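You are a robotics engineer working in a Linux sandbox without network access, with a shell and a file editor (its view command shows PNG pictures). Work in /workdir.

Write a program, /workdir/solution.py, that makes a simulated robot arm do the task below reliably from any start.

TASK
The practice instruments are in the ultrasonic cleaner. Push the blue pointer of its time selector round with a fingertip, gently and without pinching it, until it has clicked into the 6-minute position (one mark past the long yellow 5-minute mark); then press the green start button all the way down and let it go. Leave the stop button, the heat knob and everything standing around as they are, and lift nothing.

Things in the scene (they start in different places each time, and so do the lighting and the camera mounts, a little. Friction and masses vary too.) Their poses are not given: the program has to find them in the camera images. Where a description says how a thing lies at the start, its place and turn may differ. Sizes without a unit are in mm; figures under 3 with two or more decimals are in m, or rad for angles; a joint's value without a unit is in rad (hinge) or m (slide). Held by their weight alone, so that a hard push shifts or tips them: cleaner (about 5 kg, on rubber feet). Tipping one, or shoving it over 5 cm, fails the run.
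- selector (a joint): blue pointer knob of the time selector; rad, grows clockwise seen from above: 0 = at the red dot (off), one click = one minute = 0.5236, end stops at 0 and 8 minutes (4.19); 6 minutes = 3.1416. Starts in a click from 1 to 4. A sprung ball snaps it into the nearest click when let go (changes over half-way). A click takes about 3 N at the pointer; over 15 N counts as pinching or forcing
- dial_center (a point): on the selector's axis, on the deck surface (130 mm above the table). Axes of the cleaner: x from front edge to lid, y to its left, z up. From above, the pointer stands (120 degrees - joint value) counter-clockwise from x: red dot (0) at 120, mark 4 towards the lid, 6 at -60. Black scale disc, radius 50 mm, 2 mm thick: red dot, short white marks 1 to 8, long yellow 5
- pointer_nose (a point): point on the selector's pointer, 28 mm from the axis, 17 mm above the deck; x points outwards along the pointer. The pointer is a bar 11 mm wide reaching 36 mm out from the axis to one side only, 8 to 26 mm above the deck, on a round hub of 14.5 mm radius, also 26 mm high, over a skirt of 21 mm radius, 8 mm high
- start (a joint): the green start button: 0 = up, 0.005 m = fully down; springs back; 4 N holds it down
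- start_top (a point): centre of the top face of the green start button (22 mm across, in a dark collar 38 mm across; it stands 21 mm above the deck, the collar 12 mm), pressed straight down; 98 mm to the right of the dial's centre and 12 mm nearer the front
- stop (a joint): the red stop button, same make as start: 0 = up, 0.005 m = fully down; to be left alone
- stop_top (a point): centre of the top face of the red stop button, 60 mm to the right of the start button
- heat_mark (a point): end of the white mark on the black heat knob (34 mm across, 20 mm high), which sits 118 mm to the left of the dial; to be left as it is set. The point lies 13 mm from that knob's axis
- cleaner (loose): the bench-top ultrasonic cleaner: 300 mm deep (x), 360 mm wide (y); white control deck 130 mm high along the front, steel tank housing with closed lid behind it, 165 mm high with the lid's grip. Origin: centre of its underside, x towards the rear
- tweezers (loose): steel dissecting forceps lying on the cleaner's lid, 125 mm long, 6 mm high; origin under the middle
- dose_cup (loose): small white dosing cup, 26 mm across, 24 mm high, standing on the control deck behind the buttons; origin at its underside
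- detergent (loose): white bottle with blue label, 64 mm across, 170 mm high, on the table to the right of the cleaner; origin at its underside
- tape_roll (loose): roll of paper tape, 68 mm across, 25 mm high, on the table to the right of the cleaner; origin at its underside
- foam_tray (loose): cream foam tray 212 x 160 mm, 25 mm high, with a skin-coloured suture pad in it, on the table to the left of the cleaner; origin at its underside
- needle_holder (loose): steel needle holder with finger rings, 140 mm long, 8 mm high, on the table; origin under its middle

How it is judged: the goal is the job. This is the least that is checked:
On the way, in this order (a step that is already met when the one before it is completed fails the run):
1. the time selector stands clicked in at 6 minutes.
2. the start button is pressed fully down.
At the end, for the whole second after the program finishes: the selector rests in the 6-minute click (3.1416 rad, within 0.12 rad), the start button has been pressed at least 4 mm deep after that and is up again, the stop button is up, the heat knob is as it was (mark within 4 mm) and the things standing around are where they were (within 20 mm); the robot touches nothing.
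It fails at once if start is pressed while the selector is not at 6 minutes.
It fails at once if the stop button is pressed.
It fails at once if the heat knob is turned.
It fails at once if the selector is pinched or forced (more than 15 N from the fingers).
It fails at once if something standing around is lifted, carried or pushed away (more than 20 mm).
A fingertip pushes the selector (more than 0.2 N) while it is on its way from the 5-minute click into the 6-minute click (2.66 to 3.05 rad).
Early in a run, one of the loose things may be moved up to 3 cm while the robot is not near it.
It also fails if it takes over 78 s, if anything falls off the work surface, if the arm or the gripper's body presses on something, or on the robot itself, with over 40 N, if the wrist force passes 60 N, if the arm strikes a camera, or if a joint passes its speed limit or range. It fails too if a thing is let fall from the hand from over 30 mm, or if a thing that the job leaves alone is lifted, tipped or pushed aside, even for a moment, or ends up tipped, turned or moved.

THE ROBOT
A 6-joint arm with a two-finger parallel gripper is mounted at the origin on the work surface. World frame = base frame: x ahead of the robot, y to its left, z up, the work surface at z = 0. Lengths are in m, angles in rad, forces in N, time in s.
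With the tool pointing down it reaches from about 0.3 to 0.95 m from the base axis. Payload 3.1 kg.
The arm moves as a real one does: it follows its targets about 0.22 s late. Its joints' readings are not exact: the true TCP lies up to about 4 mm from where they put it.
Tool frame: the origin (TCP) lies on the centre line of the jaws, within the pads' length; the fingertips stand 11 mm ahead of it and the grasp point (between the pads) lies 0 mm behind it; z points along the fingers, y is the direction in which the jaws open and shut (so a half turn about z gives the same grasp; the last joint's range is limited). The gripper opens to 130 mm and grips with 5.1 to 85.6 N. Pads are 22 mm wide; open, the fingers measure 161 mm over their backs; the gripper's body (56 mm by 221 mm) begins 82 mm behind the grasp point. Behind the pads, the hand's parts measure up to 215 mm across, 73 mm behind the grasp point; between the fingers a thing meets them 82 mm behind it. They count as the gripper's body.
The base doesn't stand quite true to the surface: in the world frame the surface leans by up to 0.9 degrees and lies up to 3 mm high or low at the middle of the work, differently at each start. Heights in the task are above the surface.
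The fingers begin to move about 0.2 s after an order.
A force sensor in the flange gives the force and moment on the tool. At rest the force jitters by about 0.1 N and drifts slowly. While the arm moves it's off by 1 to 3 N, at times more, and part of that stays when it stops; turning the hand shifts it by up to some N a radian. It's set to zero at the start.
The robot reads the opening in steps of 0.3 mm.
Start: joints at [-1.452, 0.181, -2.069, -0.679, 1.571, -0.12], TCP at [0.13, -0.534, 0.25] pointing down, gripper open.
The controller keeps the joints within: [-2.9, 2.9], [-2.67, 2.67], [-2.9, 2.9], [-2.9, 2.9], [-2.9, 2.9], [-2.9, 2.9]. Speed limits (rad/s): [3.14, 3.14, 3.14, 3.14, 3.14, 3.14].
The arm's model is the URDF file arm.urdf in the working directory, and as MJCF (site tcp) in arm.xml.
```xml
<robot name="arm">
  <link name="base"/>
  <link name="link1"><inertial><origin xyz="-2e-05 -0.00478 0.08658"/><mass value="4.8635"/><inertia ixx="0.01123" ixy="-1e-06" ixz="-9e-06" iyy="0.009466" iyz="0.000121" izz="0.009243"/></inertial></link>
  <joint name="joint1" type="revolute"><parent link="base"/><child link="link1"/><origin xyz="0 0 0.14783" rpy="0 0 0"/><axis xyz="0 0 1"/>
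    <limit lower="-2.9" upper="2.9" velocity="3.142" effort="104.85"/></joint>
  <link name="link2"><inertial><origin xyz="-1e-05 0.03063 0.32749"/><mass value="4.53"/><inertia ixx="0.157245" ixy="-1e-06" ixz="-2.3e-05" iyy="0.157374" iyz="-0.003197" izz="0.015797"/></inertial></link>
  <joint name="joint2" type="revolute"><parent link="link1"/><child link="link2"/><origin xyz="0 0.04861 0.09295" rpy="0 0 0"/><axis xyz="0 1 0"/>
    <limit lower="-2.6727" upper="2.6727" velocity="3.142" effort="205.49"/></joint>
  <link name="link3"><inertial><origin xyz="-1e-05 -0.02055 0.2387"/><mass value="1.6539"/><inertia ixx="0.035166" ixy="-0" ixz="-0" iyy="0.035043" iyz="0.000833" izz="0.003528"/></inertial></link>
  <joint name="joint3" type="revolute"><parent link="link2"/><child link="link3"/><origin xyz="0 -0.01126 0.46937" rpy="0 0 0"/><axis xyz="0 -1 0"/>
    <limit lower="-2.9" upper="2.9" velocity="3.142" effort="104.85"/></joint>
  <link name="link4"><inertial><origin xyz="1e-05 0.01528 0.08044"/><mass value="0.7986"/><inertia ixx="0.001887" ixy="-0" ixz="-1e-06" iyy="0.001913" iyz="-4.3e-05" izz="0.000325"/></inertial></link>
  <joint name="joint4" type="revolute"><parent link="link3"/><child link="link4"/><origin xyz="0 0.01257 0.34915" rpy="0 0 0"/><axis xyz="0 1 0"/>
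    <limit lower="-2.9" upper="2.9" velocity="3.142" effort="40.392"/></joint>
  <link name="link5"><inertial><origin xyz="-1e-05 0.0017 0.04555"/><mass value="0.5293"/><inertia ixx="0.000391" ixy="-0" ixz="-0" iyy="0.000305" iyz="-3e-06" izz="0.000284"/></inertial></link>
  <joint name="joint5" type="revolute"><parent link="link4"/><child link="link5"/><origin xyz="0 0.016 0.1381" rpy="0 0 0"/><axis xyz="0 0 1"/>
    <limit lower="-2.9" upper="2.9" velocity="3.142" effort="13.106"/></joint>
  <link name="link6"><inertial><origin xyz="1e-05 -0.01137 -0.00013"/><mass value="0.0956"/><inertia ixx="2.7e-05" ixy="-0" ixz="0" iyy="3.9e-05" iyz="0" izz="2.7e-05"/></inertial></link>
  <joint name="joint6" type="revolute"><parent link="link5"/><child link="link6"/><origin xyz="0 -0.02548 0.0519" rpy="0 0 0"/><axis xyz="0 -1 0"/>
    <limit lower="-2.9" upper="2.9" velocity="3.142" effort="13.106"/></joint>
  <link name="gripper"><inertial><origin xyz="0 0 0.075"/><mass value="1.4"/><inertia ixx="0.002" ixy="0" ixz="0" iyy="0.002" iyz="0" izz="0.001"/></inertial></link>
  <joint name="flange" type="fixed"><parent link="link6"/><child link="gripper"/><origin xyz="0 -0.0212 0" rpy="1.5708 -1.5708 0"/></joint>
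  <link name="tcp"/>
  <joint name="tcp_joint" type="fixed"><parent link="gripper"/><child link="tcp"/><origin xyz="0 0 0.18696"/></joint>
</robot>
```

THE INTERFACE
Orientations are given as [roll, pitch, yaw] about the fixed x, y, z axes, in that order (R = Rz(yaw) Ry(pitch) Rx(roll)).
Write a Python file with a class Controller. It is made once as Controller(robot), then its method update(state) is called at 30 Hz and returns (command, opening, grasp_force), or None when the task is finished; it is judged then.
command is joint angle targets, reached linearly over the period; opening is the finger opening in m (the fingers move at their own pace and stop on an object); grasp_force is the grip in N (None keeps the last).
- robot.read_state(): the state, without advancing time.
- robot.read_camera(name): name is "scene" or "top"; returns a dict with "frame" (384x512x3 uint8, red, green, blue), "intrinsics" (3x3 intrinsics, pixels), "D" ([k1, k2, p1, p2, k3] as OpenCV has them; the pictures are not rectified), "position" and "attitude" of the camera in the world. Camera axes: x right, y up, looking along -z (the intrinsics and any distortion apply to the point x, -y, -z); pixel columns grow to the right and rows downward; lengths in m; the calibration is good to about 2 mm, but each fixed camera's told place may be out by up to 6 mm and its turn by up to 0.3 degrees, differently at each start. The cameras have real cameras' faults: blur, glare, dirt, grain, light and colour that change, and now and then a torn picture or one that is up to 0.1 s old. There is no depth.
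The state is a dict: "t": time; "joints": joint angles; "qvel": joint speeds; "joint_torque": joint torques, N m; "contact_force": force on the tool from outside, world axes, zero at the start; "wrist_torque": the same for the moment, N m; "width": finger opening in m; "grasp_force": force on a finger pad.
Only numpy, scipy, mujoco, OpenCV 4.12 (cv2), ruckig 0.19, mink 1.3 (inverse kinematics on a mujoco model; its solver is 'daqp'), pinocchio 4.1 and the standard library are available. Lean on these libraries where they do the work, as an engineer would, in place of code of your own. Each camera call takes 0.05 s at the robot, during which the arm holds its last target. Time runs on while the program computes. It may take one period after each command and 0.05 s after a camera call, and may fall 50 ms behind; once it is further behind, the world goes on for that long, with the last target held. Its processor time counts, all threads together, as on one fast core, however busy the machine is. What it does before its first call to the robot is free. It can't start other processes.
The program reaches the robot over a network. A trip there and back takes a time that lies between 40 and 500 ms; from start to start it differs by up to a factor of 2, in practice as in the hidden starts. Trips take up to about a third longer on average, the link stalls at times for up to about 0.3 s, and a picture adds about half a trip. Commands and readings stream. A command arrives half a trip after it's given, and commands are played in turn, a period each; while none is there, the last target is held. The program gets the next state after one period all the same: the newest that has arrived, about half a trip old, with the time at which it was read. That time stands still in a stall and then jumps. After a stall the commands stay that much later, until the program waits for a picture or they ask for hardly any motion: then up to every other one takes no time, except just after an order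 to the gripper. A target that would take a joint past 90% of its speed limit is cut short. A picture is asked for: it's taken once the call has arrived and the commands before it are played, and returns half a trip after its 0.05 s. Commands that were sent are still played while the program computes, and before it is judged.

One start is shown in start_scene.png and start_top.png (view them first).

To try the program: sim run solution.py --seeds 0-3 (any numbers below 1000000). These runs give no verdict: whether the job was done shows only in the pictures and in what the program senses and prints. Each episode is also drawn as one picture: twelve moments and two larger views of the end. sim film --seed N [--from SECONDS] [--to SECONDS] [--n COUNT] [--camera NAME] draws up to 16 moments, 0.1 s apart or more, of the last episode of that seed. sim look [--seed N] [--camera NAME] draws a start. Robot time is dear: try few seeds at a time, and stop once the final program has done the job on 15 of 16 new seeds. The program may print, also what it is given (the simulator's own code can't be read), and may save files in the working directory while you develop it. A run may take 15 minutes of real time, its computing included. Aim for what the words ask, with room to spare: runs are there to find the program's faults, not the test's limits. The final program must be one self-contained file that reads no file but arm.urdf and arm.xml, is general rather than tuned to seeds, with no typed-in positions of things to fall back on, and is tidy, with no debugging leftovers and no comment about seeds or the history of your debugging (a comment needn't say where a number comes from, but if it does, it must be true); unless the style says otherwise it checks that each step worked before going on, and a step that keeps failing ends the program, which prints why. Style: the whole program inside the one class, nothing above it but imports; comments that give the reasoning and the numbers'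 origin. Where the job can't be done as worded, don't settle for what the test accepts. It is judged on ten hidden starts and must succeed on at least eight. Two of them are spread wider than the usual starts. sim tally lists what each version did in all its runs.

View /workdir/start_scene.png

View /workdir/start_top.png

```bash
cd /workdir; ls -la; cat arm.xml; sim --help; nproc
```

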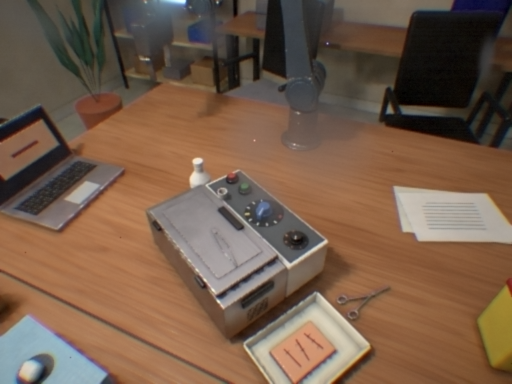

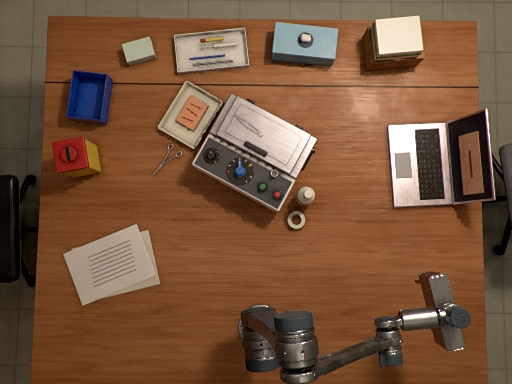

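```text
total 568
drwxr-xr-x  3 agent agent   4096 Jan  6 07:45 .
drwxr-xr-x 23 root  root    4096 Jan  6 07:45 ..
-rw-r--r--  1 agent agent   3044 Jan  1  1970 arm.urdf
-rw-r--r--  1 agent agent   2080 Jan  1  1970 arm.xml
drwxr-xr-x  2 agent agent   4096 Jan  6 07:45 pics
-rw-r--r--  1 agent agent 243411 Jan  1  1970 start_scene.png
-rw-r--r--  1 agent agent 311674 Jan  1  1970 start_top.png
<mujoco model="arm">
  <compiler angle="radian" eulerseq="XYZ"/>
  <worldbody>
    <body name="link1" pos="0 0 0.14783" euler="0 0 0">
      <joint name="joint1" axis="0 0 1" range="-2.9 2.9" armature="0.55"/>
      <inertial pos="-2e-05 -0.00478 0.08658" mass="4.8635" fullinertia="0.01123 0.009466 0.009243 -1e-06 -9e-06 0.000121"/>
      <body name="link2" pos="0 0.04861 0.09295" euler="0 0 0">
        <joint name="joint2" axis="0 1 0" range="-2.6727 2.6727" armature="1.2"/>
        <inertial pos="-1e-05 0.03063 0.32749" mass="4.53" fullinertia="0.157245 0.157374 0.015797 -1e-06 -2.3e-05 -0.003197"/>
        <body name="link3" pos="0 -0.01126 0.46937" euler="0 0 0">
          <joint name="joint3" axis="0 -1 0" range="-2.9 2.9" armature="0.336"/>
          <inertial pos="-1e-05 -0.02055 0.2387" mass="1.6539" fullinertia="0.035166 0.035043 0.003528 -0 -0 0.000833"/>
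          <body name="link4" pos="0 0.01257 0.34915" euler="0 0 0">
            <joint name="joint4" axis="0 1 0" range="-2.9 2.9" armature="0.0649"/>
            <inertial pos="1e-05 0.01528 0.08044" mass="0.7986" fullinertia="0.001887 0.001913 0.000325 -0 -1e-06 -4.3e-05"/>
            <body name="link5" pos="0 0.016 0.1381" euler="0 0 0">
              <joint name="joint5" axis="0 0 1" range="-2.9 2.9" armature="0.021"/>
              <inertial pos="-1e-05 0.0017 0.04555" mass="0.5293" fullinertia="0.000391 0.000305 0.000284 -0 -0 -3e-06"/>
              <body name="link6" pos="0 -0.02548 0.0519" euler="0 0 0">
                <joint name="joint6" axis="0 -1 0" range="-2.9 2.9" armature="0.0128"/>
                <inertial pos="1e-05 -0.01137 -0.00013" mass="0.0956" fullinertia="2.7e-05 3.9e-05 2.7e-05 -0 0 0"/>
                <body name="gripper" pos="0 -0.0212 0" euler="1.5708 -1.5708 0">
                  <inertial pos="0 0 0.075" mass="1.4" diaginertia="0.002 0.002 0.001"/>
                  <site name="tcp" pos="0 0 0.18696"/>
                </body>
              </body>
            </body>
          </body>
        </body>
      </body>
    </body>
  </worldbody>
</mujoco>usage: sim [-h] {run,look,film,tally} ...

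positional arguments:
  {run,look,film,tally}

options:
  -h, --help            show this help message and exit
4
```

```bash
cd /workdir; for c in run look film tally; do sim $c --help; done; ls pics; python -c "import sys; print(sys.version)"; python -c "import matplotlib; print(matplotlib.__version__)"; pip list 2>/dev/null
```

```bash
cd /workdir; python -c "
import cv2
a=cv2.imread('start_top.png');b=cv2.imread('start_scene.png');print(a.shape)
A=cv2.resize(a[110:230,180:330],None,fx=6,fy=6,interpolation=cv2.INTER_CUBIC)
B=cv2.resize(b[155:275,190:340],None,fx=6,fy=6,interpolation=cv2.INTER_CUBIC)
cv2.imwrite('/tmp/z.png',cv2.hconcat([A,B]))"
```

View /tmp/z.png

```text
usage: sim run [-h] [--seeds SEEDS] [--film] program

positional arguments:
  program

options:
  -h, --help     show this help message and exit
  --seeds SEEDS
  --film
usage: sim look [-h] [--seed SEED] [--camera CAMERA]

options:
  -h, --help       show this help message and exit
  --seed SEED
  --camera CAMERA
usage: sim film [-h] [--seed SEED] [--from START] [--to STOP] [--n N]
                [--camera CAMERA]

options:
  -h, --help       show this help message and exit
  --seed SEED
  --from START
  --to STOP
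  --n N
  --camera CAMERA
usage: sim tally [-h] [program]

positional arguments:
  program

options:
  -h, --help  show this help message and exit
3.13.15 (main, Aug  5 2026, 12:25:43) [GCC 15.3.0]
Traceback (most recent call last):
  File "<string>", line 1, in <module>
    import matplotlib; print(matplotlib.__version__)
    ^^^^^^^^^^^^^^^^^
ModuleNotFoundError: No module named 'matplotlib'
```

```text
(384, 512, 3)
```

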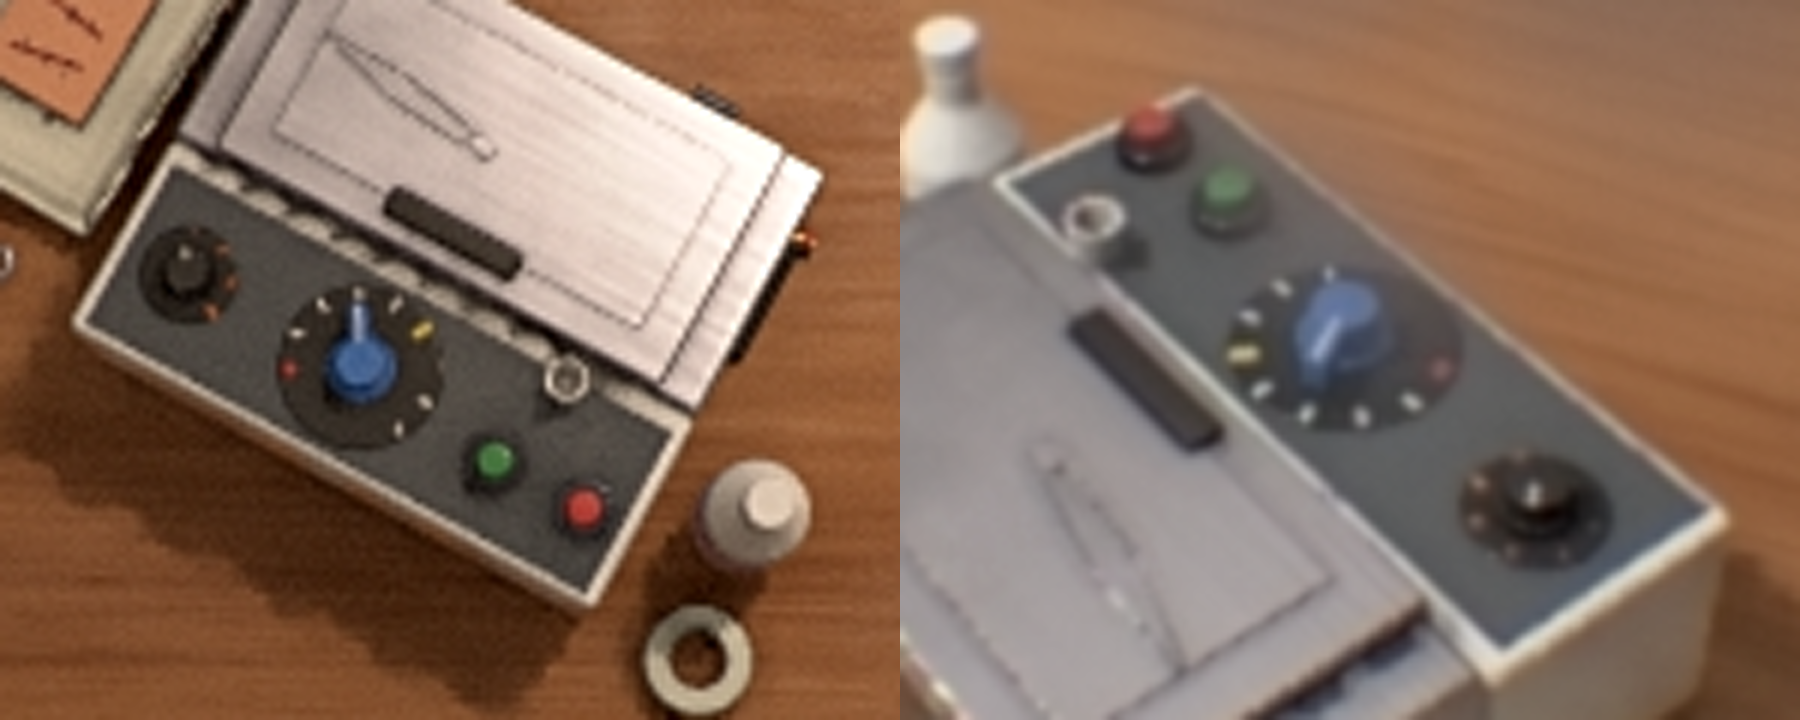

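```bash
cd /workdir; mkdir -p dev/data; cat > dev/capture.py <<'E'
import numpy as np, pickle, time, os
class Controller:
    def __init__(s, robot): s.r=robot
    def update(s, st):
        out={'top':[], 'scene':[], 'st':st}
        for i in range(3):
            for n in ('top','scene'):
                out[n].append(s.r.read_camera(n))
        print(st, s.r.read_state()['t'])
        for n in ('top','scene'): print({k:v for k,v in out[n][0].items() if k!='frame'})
        pickle.dump(out, open('/workdir/dev/data/cap_%d.pkl'%(time.time_ns()),'wb'))
        return None
E
time sim run dev/capture.py --seeds 0-7; ls dev/data pics
```

```text
seed 0: ran (2.52 s)
  peaks (forces smoothed over 0.04 s; joint_speed as a share of its limit): {'wrist_N': 0.32, 'joint_speed': 0.0}
  printed:
    {'t': 0.0, 'joints': array([-1.45207513,  0.18483264, -2.07345984, -0.67682755,  1.57076524,
           -0.12011196]), 'qvel': array([ 0.00030901,  0.00183563, -0.00514544,  0.00153799, -0.00209047,
           -0.00015417]), 'joint_torque': array([-1.90432982e+00, -2.17169498e+01,  1.47319210e+01, -4.39157134e+00,
            2.79289041e-01,  6.41696680e-03]), 'contact_force': array([0., 0., 0.]), 'wrist_torque': array([-7.72558691e-05, -1.08701476e-03,  6.57546533e-04]), 'grasp_force': 0.0, 'width': 0.13041} 1.175
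    {'intrinsics': array([[489.92      ,   0.        , 255.5       ],
           [  0.        , 489.92      , 189.47333333],
           [  0.        ,   0.        ,   1.        ]]), 'D': array([0.0297, 0.    , 0.    , 0.    , 0.    ]), 'position': array([ 0.33221511, -0.0024144 ,  1.8814647 ]), 'attitude': array([ 0.09895661,  0.00764659, -1.57814327])}
    {'intrinsics': array([[341.26933333,   0.        , 255.5       ],
           [  0.        , 341.26933333, 191.5       ],
           [  0.        ,   0.        ,   1.        ]]), 'D': array([-0.05,  0.06,  0.  ,  0.  ,  0.  ]), 'position': array([1.13207784, 0.32432882, 0.76661983]), 'attitude': array([ 0.82189943, -0.01543857,  2.02412236])}
seed 1: ran (2.28 s)
  peaks (forces smoothed over 0.04 s; joint_speed as a share of its limit): {'wrist_N': 0.31, 'joint_speed': 0.0}
  printed:
    {'t': 0.0, 'joints': array([-1.45360115,  0.18484646, -2.07347994, -0.67692416,  1.56811975,
           -0.12012379]), 'qvel': array([-0.00071443,  0.00317785, -0.00537274,  0.00199842,  0.00269646,
            0.0023182 ]), 'joint_torque': array([ 2.84987262e-01, -2.18933466e+01,  1.46771088e+01, -4.38367092e+00,
            9.76058496e-02,  1.49639997e-02]), 'contact_force': array([0., 0., 0.]), 'wrist_torque': array([0.01259912, 0.00839893, 0.00474749]), 'grasp_force': 0.0, 'width': 0.13041} 0.95
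    {'intrinsics': array([[489.92      ,   0.        , 255.5       ],
           [  0.        , 489.92      , 189.47333333],
           [  0.        ,   0.        ,   1.        ]]), 'D': array([0.0297, 0.    , 0.    , 0.    , 0.    ]), 'position': array([0.3378398 , 0.02542977, 1.90196955]), 'attitude': array([ 0.09261747,  0.00331139, -1.59094098])}
    {'intrinsics': array([[341.26933333,   0.        , 255.5       ],
           [  0.        , 341.26933333, 191.5       ],
           [  0.        ,   0.        ,   1.        ]]), 'D': array([-0.05,  0.06,  0.  ,  0.  ,  0.  ]), 'position': array([1.14359056, 0.30989526, 0.71486982]), 'attitude': array([ 0.85353703, -0.01141775,  1.98291129])}
seed 2: ran (2.43 s)
  peaks (forces smoothed over 0.04 s; joint_speed as a share of its limit): {'wrist_N': 0.02, 'joint_speed': 0.0}
  printed:
    {'t': 0.0, 'joints': array([-1.45211143,  0.18481624, -2.06937776, -0.67674012,  1.57310532,
           -0.12005548]), 'qvel': array([-0.00084426, -0.00109295,  0.00201924,  0.0004812 ,  0.00125758,
           -0.0017338 ]), 'joint_torque': array([-1.97154766e+00, -2.17121470e+01,  1.86297716e+01, -4.46302632e+00,
            2.56863369e-01, -1.16101230e-02]), 'contact_force': array([0., 0., 0.]), 'wrist_torque': array([-0.00019341,  0.00183038,  0.00138028]), 'grasp_force': 0.0, 'width': 0.13041} 1.0917
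    {'intrinsics': array([[489.92      ,   0.        , 255.5       ],
           [  0.        , 489.92      , 189.47333333],
           [  0.        ,   0.        ,   1.        ]]), 'D': array([0.0297, 0.    , 0.    , 0.    , 0.    ]), 'position': array([0.32062066, 0.02099717, 1.90428218]), 'attitude': array([ 0.106297  , -0.00704202, -1.5562433 ])}
    {'intrinsics': array([[341.26933333,   0.        , 255.5       ],
           [  0.        , 341.26933333, 191.5       ],
           [  0.        ,   0.        ,   1.        ]]), 'D': array([-0.05,  0.06,  0.  ,  0.  ,  0.  ]), 'position': array([1.14920078, 0.32907585, 0.75168133]), 'attitude': array([0.83275319, 0.0090725 , 2.02426026])}
seed 3: ran (2.34 s)
  peaks (forces smoothed over 0.04 s; joint_speed as a share of its limit): {'wrist_N': 0.27, 'joint_speed': 0.0}
  printed:
    {'t': 0.0, 'joints': array([-1.45058207,  0.18485342, -2.07347547, -0.67691599,  1.57349643,
           -0.12003152]), 'qvel': array([-0.0014898 ,  0.00380512, -0.00288768,  0.00371634, -0.00097715,
           -0.00124049]), 'joint_torque': array([-3.33474675e-01, -2.19321972e+01,  1.46722581e+01, -4.37025197e+00,
           -7.17586048e-02, -2.31416013e-03]), 'contact_force': array([0., 0., 0.]), 'wrist_torque': array([-0.00991859,  0.00155352,  0.00756119]), 'grasp_force': 0.0, 'width': 0.13041} 1.0
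    {'intrinsics': array([[489.92      ,   0.        , 255.5       ],
           [  0.        , 489.92      , 189.47333333],
           [  0.        ,   0.        ,   1.        ]]), 'D': array([0.0297, 0.    , 0.    , 0.    , 0.    ]), 'position': array([0.31032682, 0.01580103, 1.90117682]), 'attitude': array([ 0.09794823,  0.00739946, -1.54735476])}
    {'intrinsics': array([[341.26933333,   0.        , 255.5       ],
           [  0.        , 341.26933333, 191.5       ],
           [  0.        ,   0.        ,   1.        ]]), 'D': array([-0.05,  0.06,  0.  ,  0.  ,  0.  ]), 'position': array([1.13920024, 0.31818603, 0.75713717]), 'attitude': array([0.81826573, 0.00892072, 2.01336102])}
seed 4: ran (2.25 s)
  peaks (forces smoothed over 0.04 s; joint_speed as a share of its limit): {'wrist_N': 0.27, 'joint_speed': 0.0}
  printed:
    {'t': 0.0, 'joints': array([-1.45358665,  0.18482556, -2.07346971, -0.6768199 ,  1.56822108,
           -0.12009983]), 'qvel': array([-0.00051719,  0.00298362, -0.00347342,  0.00153169, -0.00073256,
            0.00045401]), 'joint_torque': array([ 2.18523177e-01, -2.19110407e+01,  1.46443868e+01, -4.37393556e+00,
            2.56627751e-02, -8.82743837e-03]), 'contact_force': array([0., 0., 0.]), 'wrist_torque': array([ 0.00175948, -0.00329081,  0.01539939]), 'grasp_force': 0.0, 'width': 0.13041} 0.9167
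    {'intrinsics': array([[489.92      ,   0.        , 255.5       ],
           [  0.        , 489.92      , 189.47333333],
           [  0.        ,   0.        ,   1.        ]]), 'D': array([0.0297, 0.    , 0.    , 0.    , 0.    ]), 'position': array([0.33206892, 0.01580573, 1.90789153]), 'attitude': array([ 0.09824182,  0.0062805 , -1.55884521])}
    {'intrinsics': array([[341.26933333,   0.        , 255.5       ],
           [  0.        , 341.26933333, 191.5       ],
           [  0.        ,   0.        ,   1.        ]]), 'D': array([-0.05,  0.06,  0.  ,  0.  ,  0.  ]), 'position': array([1.15456061, 0.34849566, 0.74462346]), 'attitude': array([0.8673071 , 0.00489183, 1.99730722])}
seed 5: ran (2.49 s)
  peaks (forces smoothed over 0.04 s; joint_speed as a share of its limit): {'wrist_N': 0.31, 'joint_speed': 0.0}
  printed:
    {'t': 0.0, 'joints': array([-1.45211541,  0.18482761, -2.07347931, -0.67693872,  1.57205651,
           -0.120098  ]), 'qvel': array([ 3.10889925e-04,  5.04008968e-03, -3.78343017e-03,  1.97059047e-04,
            9.51686627e-04, -1.73071924e-05]), 'joint_torque': array([-1.95087594e+00, -2.16962561e+01,  1.47492357e+01, -4.38586949e+00,
           -1.80132646e-02,  7.47737761e-03]), 'contact_force': array([0., 0., 0.]), 'wrist_torque': array([-0.01482023, -0.00521244, -0.00126437]), 'grasp_force': 0.0, 'width': 0.13041} 1.1583
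    {'intrinsics': array([[489.92      ,   0.        , 255.5       ],
           [  0.        , 489.92      , 189.47333333],
           [  0.        ,   0.        ,   1.        ]]), 'D': array([0.0297, 0.    , 0.    , 0.    , 0.    ]), 'position': array([0.32469796, 0.01133859, 1.89020619]), 'attitude': array([ 0.09600844,  0.00233589, -1.58697109])}
    {'intrinsics': array([[341.26933333,   0.        , 255.5       ],
           [  0.        , 341.26933333, 191.5       ],
           [  0.        ,   0.        ,   1.        ]]), 'D': array([-0.05,  0.06,  0.  ,  0.  ,  0.  ]), 'position': array([1.13841192, 0.30886398, 0.7501467 ]), 'attitude': array([ 0.82990508, -0.02866711,  2.03850235])}
seed 6: ran (2.67 s)
  peaks (forces smoothed over 0.04 s; joint_speed as a share of its limit): {'wrist_N': 0.02, 'joint_speed': 0.0}
  printed:
    {'t': 0.0, 'joints': array([-1.45360809,  0.18479957, -2.06938608, -0.67674513,  1.5685167 ,
           -0.12008754]), 'qvel': array([-0.00120933,  0.00200908,  0.0007155 , -0.00163944, -0.00073676,
            0.00095395]), 'joint_torque': array([ 1.46754982e-01, -2.18536702e+01,  1.85620905e+01, -4.43472909e+00,
            2.72971638e-01,  7.15589322e-03]), 'contact_force': array([0., 0., 0.]), 'wrist_torque': array([ 0.00183306, -0.00991794,  0.00683878]), 'grasp_force': 0.0, 'width': 0.13041} 1.3167
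    {'intrinsics': array([[489.92      ,   0.        , 255.5       ],
           [  0.        , 489.92      , 189.47333333],
           [  0.        ,   0.        ,   1.        ]]), 'D': array([0.0297, 0.    , 0.    , 0.    , 0.    ]), 'position': array([0.3715974 , 0.0047676 , 1.89725283]), 'attitude': array([ 7.85983338e-02, -9.34715780e-04, -1.55806371e+00])}
    {'intrinsics': array([[341.26933333,   0.        , 255.5       ],
           [  0.        , 341.26933333, 191.5       ],
           [  0.        ,   0.        ,   1.        ]]), 'D': array([-0.05,  0.06,  0.  ,  0.  ,  0.  ]), 'position': array([1.1415853 , 0.32295613, 0.7504815 ]), 'attitude': array([ 0.83505708, -0.00820051,  2.00192216])}
seed 7: ran (2.33 s)
  peaks (forces smoothed over 0.04 s; joint_speed as a share of its limit): {'wrist_N': 0.28, 'joint_speed': 0.0}
  printed:
    {'t': 0.0, 'joints': array([-1.45214569,  0.18484606, -2.07347633, -0.67686716,  1.57337461,
           -0.12008483]), 'qvel': array([-0.00121675,  0.00245789, -0.00246879,  0.00262707,  0.00176816,
           -0.00164027]), 'joint_torque': array([ -2.11954758, -21.69200116,  14.73579354,  -4.35667748,
            -0.04256107,  -0.02236824]), 'contact_force': array([0., 0., 0.]), 'wrist_torque': array([ 0.01168754, -0.00407378, -0.01079115]), 'grasp_force': 0.0, 'width': 0.13041} 0.9917
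    {'intrinsics': array([[489.92      ,   0.        , 255.5       ],
           [  0.        , 489.92      , 189.47333333],
           [  0.        ,   0.        ,   1.        ]]), 'D': array([0.0297, 0.    , 0.    , 0.    , 0.    ]), 'position': array([ 0.29778117, -0.00850399,  1.88376658]), 'attitude': array([ 0.11636825,  0.01931542, -1.54093686])}
    {'intrinsics': array([[341.26933333,   0.        , 255.5       ],
           [  0.        , 341.26933333, 191.5       ],
           [  0.        ,   0.        ,   1.        ]]), 'D': array([-0.05,  0.06,  0.  ,  0.  ,  0.  ]), 'position': array([1.12100331, 0.30467448, 0.73180599]), 'attitude': array([0.83315344, 0.010534  , 2.00616891])}
8 run
dev/data:
cap_1799221633893600091.pkl
cap_1799221634044507233.pkl
cap_1799221634147534405.pkl
cap_1799221634315422009.pkl
cap_1799221645931565806.pkl
cap_1799221646617498468.pkl
cap_1799221646664848174.pkl
cap_1799221647047286082.pkl

pics:

real	0m26.544s
user	0m0.031s
sys	0m0.009s
```

```bash
cd /workdir; ls -la . pics; cat > dev/mont.py <<'E'
import pickle,glob,cv2,numpy as np
fs=sorted(glob.glob('dev/data/cap_*.pkl'))
for n in ('top','scene'):
    ims=[pickle.load(open(f,'rb'))[n][0]['frame'][...,::-1] for f in fs]
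    cv2.imwrite('/tmp/%s.png'%n,cv2.vconcat([cv2.hconcat(ims[i:i+4]) for i in (0,4)]))
E
python dev/mont.py
```

View /tmp/top.png

View /tmp/scene.png

```text
.:
total 572
drwxr-xr-x  4 agent agent   4096 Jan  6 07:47 .
drwxr-xr-x 23 root  root    4096 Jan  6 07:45 ..
-rw-r--r--  1 agent agent   3044 Jan  1  1970 arm.urdf
-rw-r--r--  1 agent agent   2080 Jan  1  1970 arm.xml
drwxr-xr-x  3 agent agent   4096 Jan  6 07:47 dev
drwxr-xr-x  2 agent agent   4096 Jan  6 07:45 pics
-rw-r--r--  1 agent agent 243411 Jan  1  1970 start_scene.png
-rw-r--r--  1 agent agent 311674 Jan  1  1970 start_top.png

pics:
total 8
drwxr-xr-x 2 agent agent 4096 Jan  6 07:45 .
drwxr-xr-x 4 agent agent 4096 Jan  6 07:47 ..
```

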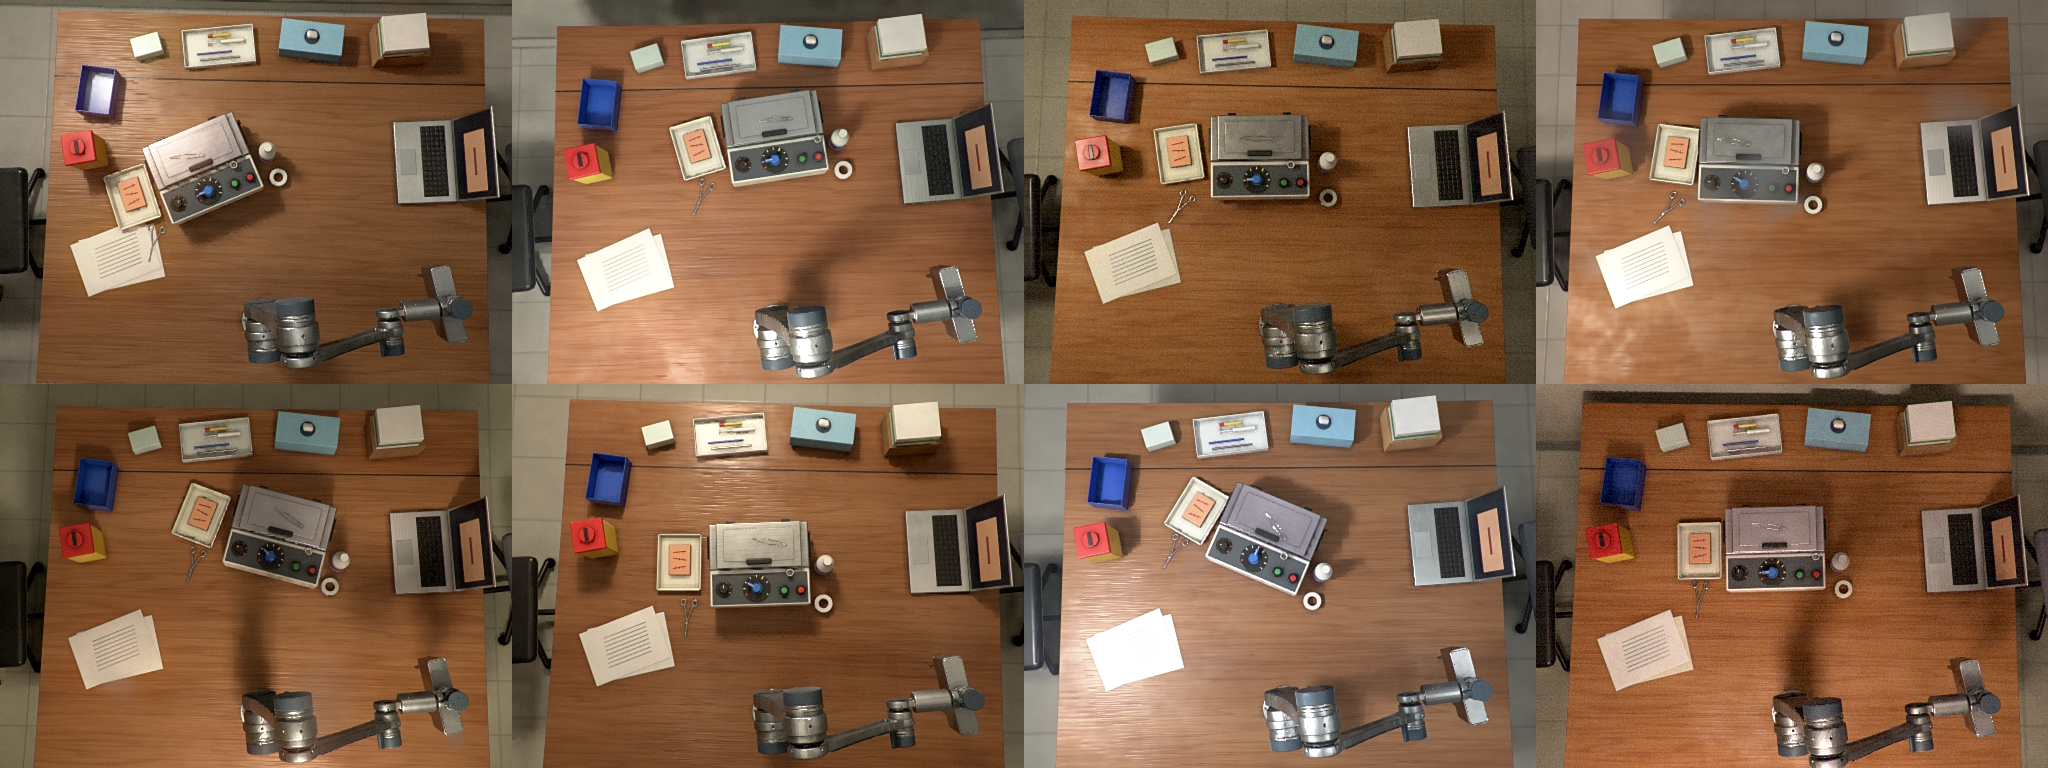

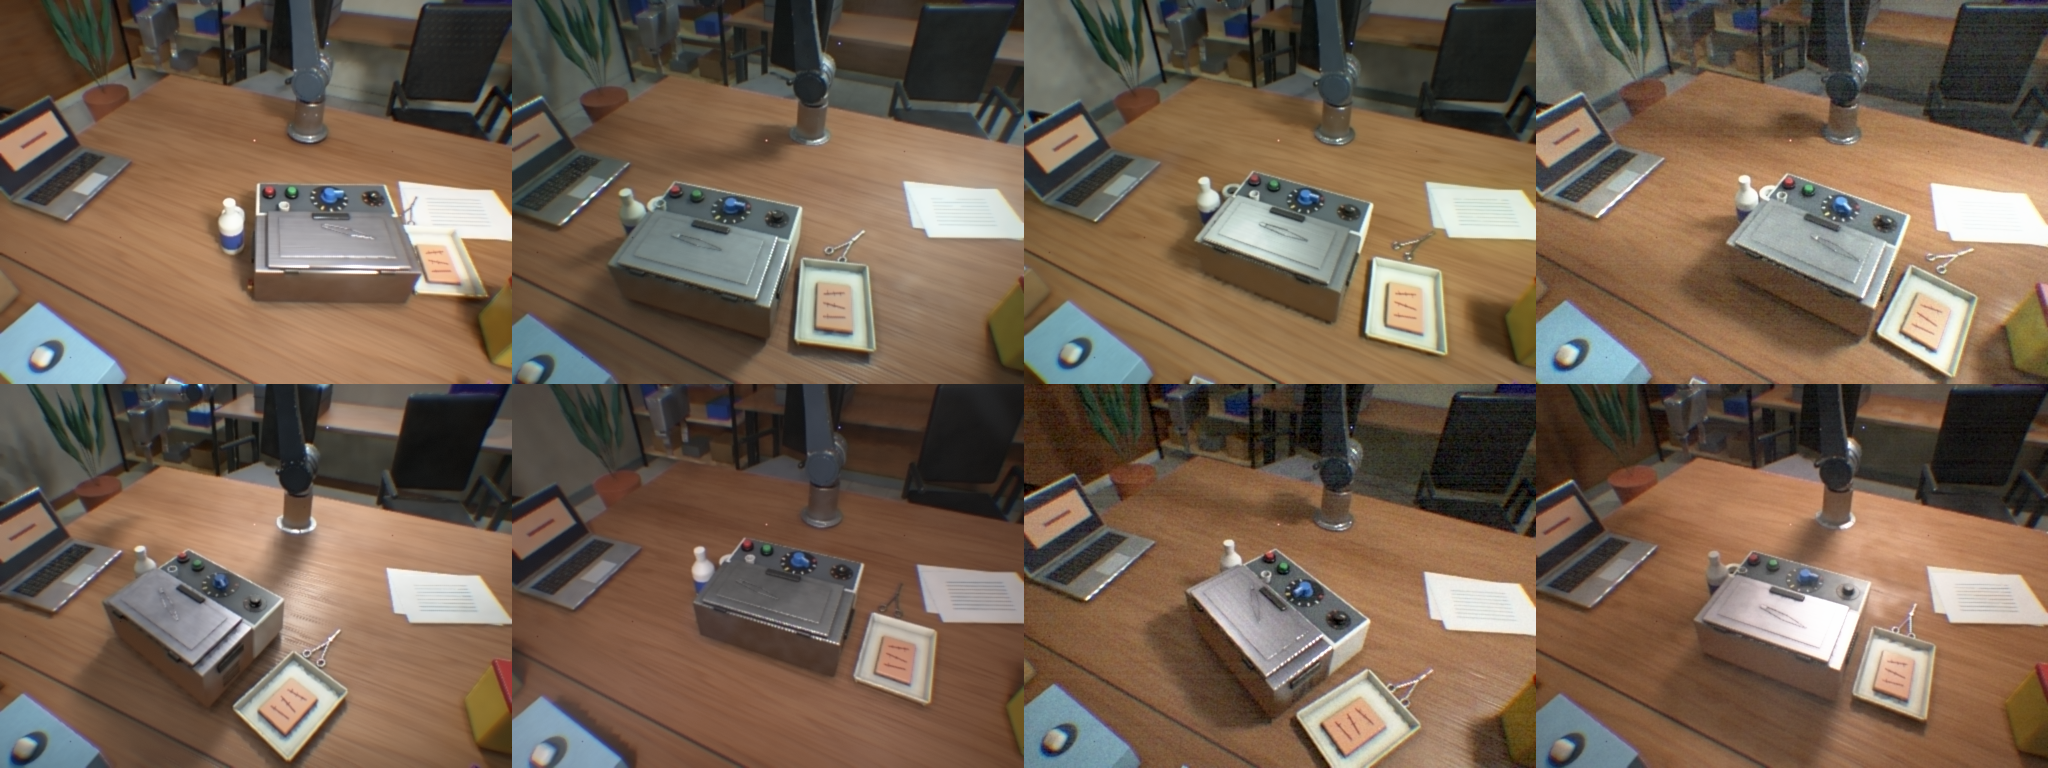

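```bash
cd /workdir; cat > dev/v0.py <<'E'
import pickle,glob,cv2,numpy as np
from scipy.spatial.transform import Rotation as Rot
def project(c,P):
    R=Rot.from_euler('xyz',c['attitude']).as_matrix()@np.diag([1,-1,-1])
    p=(P-c['position'])@R
    x=p[...,:2]/p[...,2:]; r2=(x**2).sum(-1,keepdims=True); D=c['D']
    x=x*(1+D[0]*r2+D[1]*r2**2+D[4]*r2**3)
    K=c['intrinsics']; return x*[K[0,0],K[1,1]]+K[:2,2]
def ortho(c,img,P):
    uv=project(c,P).astype(np.float32); return cv2.remap(img,uv[...,0],uv[...,1],cv2.INTER_CUBIC)
def find(c,img):
    s=.003
    X,Y=np.meshgrid(np.arange(.2,1.0,s),np.arange(-.55,.55,s),indexing='ij')
    o=ortho(c,img,np.stack([X,Y,0*X+.15],-1))
    l=np.log(cv2.GaussianBlur(o,(0,0),1).clip(0)+15)
    r,g,b=l.transpose(2,0,1)
    f=[b-r, g-(r+b)/2, r-g]
    f=[cv2.GaussianBlur(a,(0,0),k)-cv2.GaussianBlur(a,(0,0),3*k) for a,k in zip(f,(3,2,2))]
    best=(-1,)
    for yaw in np.radians(np.arange(-70,70,1.)):
        R=np.array([[np.cos(yaw),-np.sin(yaw)],[np.sin(yaw),np.cos(yaw)]])
        sc=f[0].clip(0)
        for a,p in zip(f[1:],([-.012,-.098],[-.012,-.158])):
            d=R@p/s
            sc=sc*cv2.warpAffine(a,np.array([[1,0,-d[1]],[0,1,-d[0]]]),a.shape[::-1]).clip(0)
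        i=np.unravel_index(sc.argmax(),sc.shape)
        if sc[i]>best[0]: best=(sc[i],X[i],Y[i],yaw)
    return best
if __name__=='__main__':
  rows=[]
  for fn in sorted(glob.glob('dev/data/cap_*.pkl')):
    d=pickle.load(open(fn,'rb')); row=[]
    for n in ('top','scene'):
        c=d[n][0]; img=np.median([k['frame'] for k in d[n]],0).astype(np.float32)
        sc,x,y,yaw=find(c,img); print(n,round(sc**(1/3),3),round(x,3),round(y,3),round(np.degrees(yaw)))
        U,V=np.meshgrid(np.arange(.13,-.09,-.001),np.arange(.2,-.22,-.001),indexing='ij')
        P=np.stack([x+U*np.cos(yaw)-V*np.sin(yaw),y+U*np.sin(yaw)+V*np.cos(yaw),0*U+.132],-1)
        row.append(ortho(c,img,P))
    rows.append(np.hstack(row))
  A=np.hstack([np.vstack(rows[:4]),np.vstack(rows[4:8])])
  cv2.imwrite('/tmp/z.png',A[...,::-1].clip(0,255))
  m=np.mean(rows,0); m=cv2.resize(m,None,fx=2.4,fy=2.4,interpolation=cv2.INTER_CUBIC)
  cv2.imwrite('/tmp/m.png',(m[...,::-1]*1.3).clip(0,255))
E
python dev/v0.py
```

View /tmp/z.png

View /tmp/m.png

```text
top 0.442 0.476 0.203 23
scene 0.347 0.491 0.215 23
top 0.407 0.608 0.002 9
scene 0.301 0.635 -0.001 6
top 0.48 0.542 0.095 3
scene 0.293 0.551 0.107 1
top 0.238 0.524 0.179 0
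scene 0.315 0.524 0.176 -3
top 0.448 0.569 -0.022 -13
scene 0.232 0.584 -0.025 -17
top 0.464 0.446 0.071 4
scene 0.308 0.455 0.08 2
top 0.429 0.548 0.107 -22
scene 0.338 0.566 0.107 -24
top 0.465 0.515 0.077 3
scene 0.203 0.524 0.08 2
[ WARN:0@5.349] global loadsave.cpp:1063 imwrite_ Unsupported depth image for selected encoder is fallbacked to CV_8U.
```

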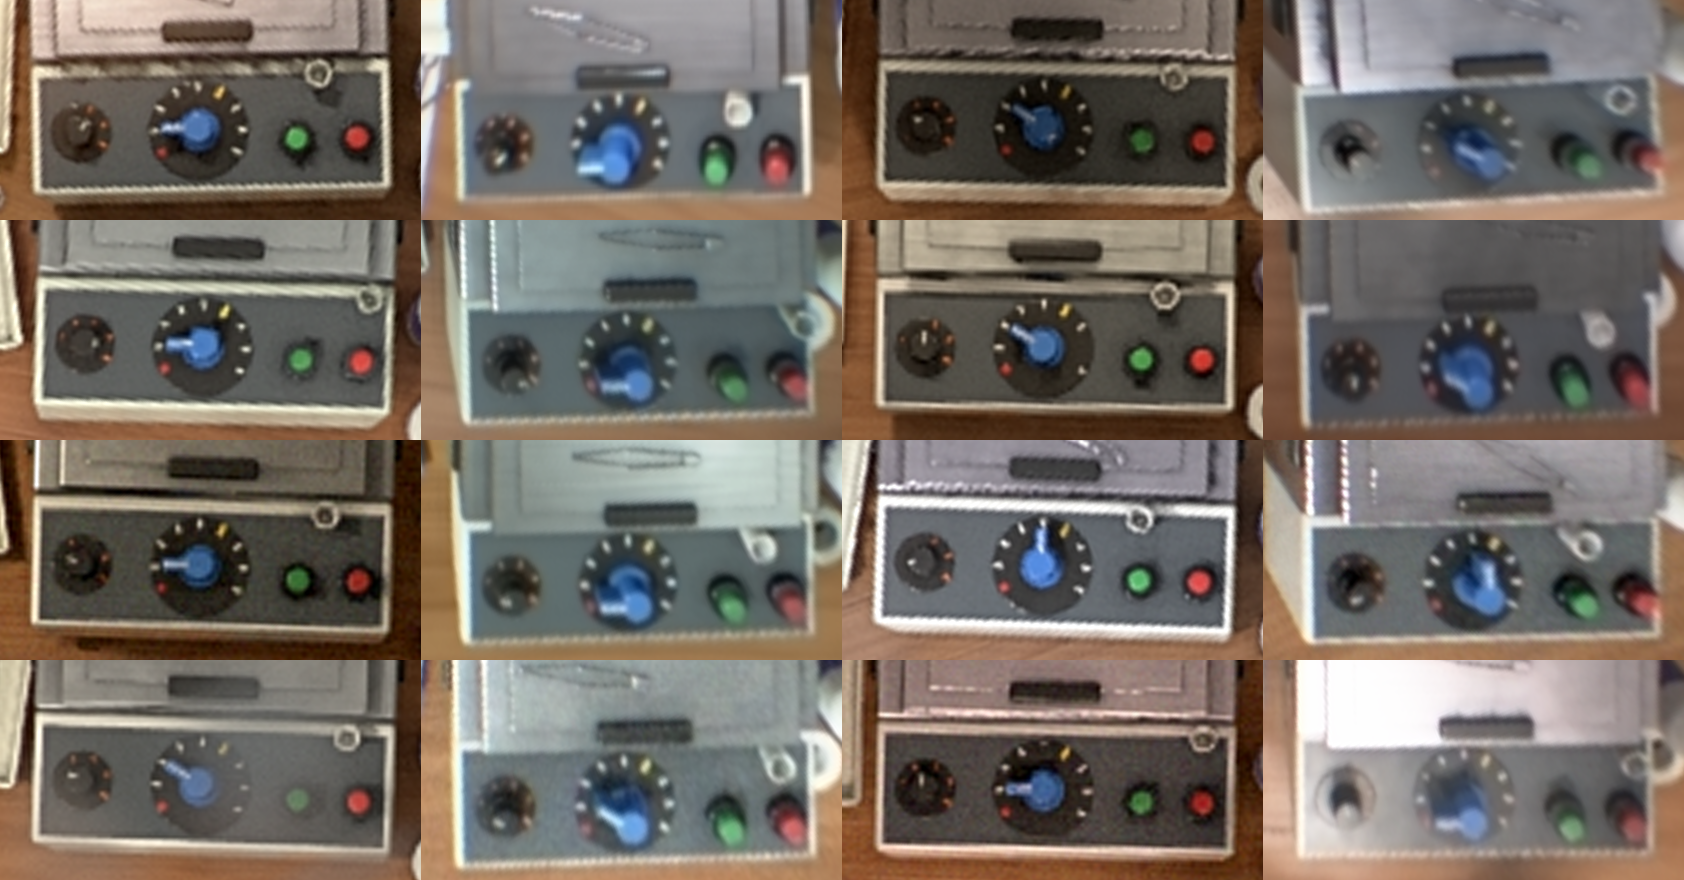

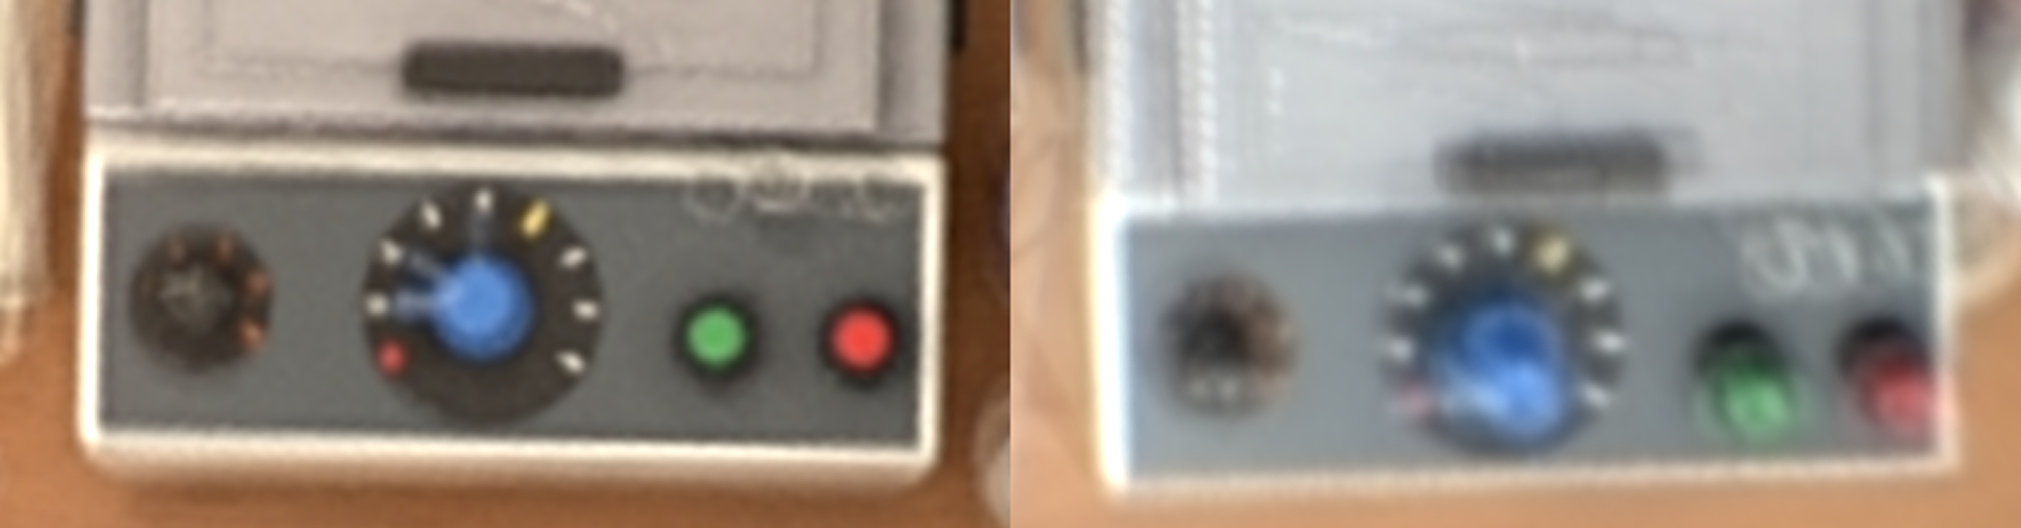

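```bash
cd /workdir; sim look --seed 3; sim film --seed 3 --n 2; ls -la pics . ; python - <<'E'
import mujoco,numpy as np,mink,time
from scipy.spatial.transform import Rotation as Rot
m=mujoco.MjModel.from_xml_path('arm.xml');d=mujoco.MjData(m)
d.qpos[:]=[-1.452, 0.181, -2.069, -0.679, 1.571, -0.12];mujoco.mj_kinematics(m,d)
print(d.site_xpos,d.site_xmat.reshape(3,3).round(3))
import inspect;print(inspect.signature(mink.solve_ik),inspect.signature(mink.FrameTask.__init__))
E
```

```text
picture: /workdir/pics/look_1.png
picture: /workdir/pics/part_0_3.png
.:
total 572
drwxr-xr-x  4 agent agent   4096 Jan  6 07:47 .
drwxr-xr-x 23 root  root    4096 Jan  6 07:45 ..
-rw-r--r--  1 agent agent   3044 Jan  1  1970 arm.urdf
-rw-r--r--  1 agent agent   2080 Jan  1  1970 arm.xml
drwxr-xr-x  3 agent agent   4096 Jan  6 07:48 dev
drwxr-xr-x  2 agent agent   4096 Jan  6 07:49 pics
-rw-r--r--  1 agent agent 243411 Jan  1  1970 start_scene.png
-rw-r--r--  1 agent agent 311674 Jan  1  1970 start_top.png

pics:
total 692
drwxr-xr-x 2 agent agent   4096 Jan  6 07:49 .
drwxr-xr-x 4 agent agent   4096 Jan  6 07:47 ..
-rw-r--r-- 1 agent agent 234290 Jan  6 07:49 look_1.png
-rw-r--r-- 1 agent agent 462137 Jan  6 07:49 part_0_3.png
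[[ 0.13022663 -0.5344421   0.24947694]] [[ 0.237 -0.972  0.   ]
 [-0.972 -0.237  0.   ]
 [-0.    -0.    -1.   ]]
(configuration: mink.configuration.Configuration, tasks: Sequence[mink.tasks.task.BaseTask], dt: float, solver: str, damping: float = 1e-12, safety_break: bool = False, limits: Optional[Sequence[mink.limits.limit.Limit]] = None, constraints: Optional[Sequence[mink.tasks.task.Task]] = None, **kwargs) -> numpy.ndarray (self, frame_name: 'str | int', frame_type: 'str', position_cost: 'npt.ArrayLike', orientation_cost: 'npt.ArrayLike', gain: 'float' = 1.0, lm_damping: 'float' = 0.0)
```

View /workdir/pics/part_0_3.png

View /workdir/pics/look_1.png

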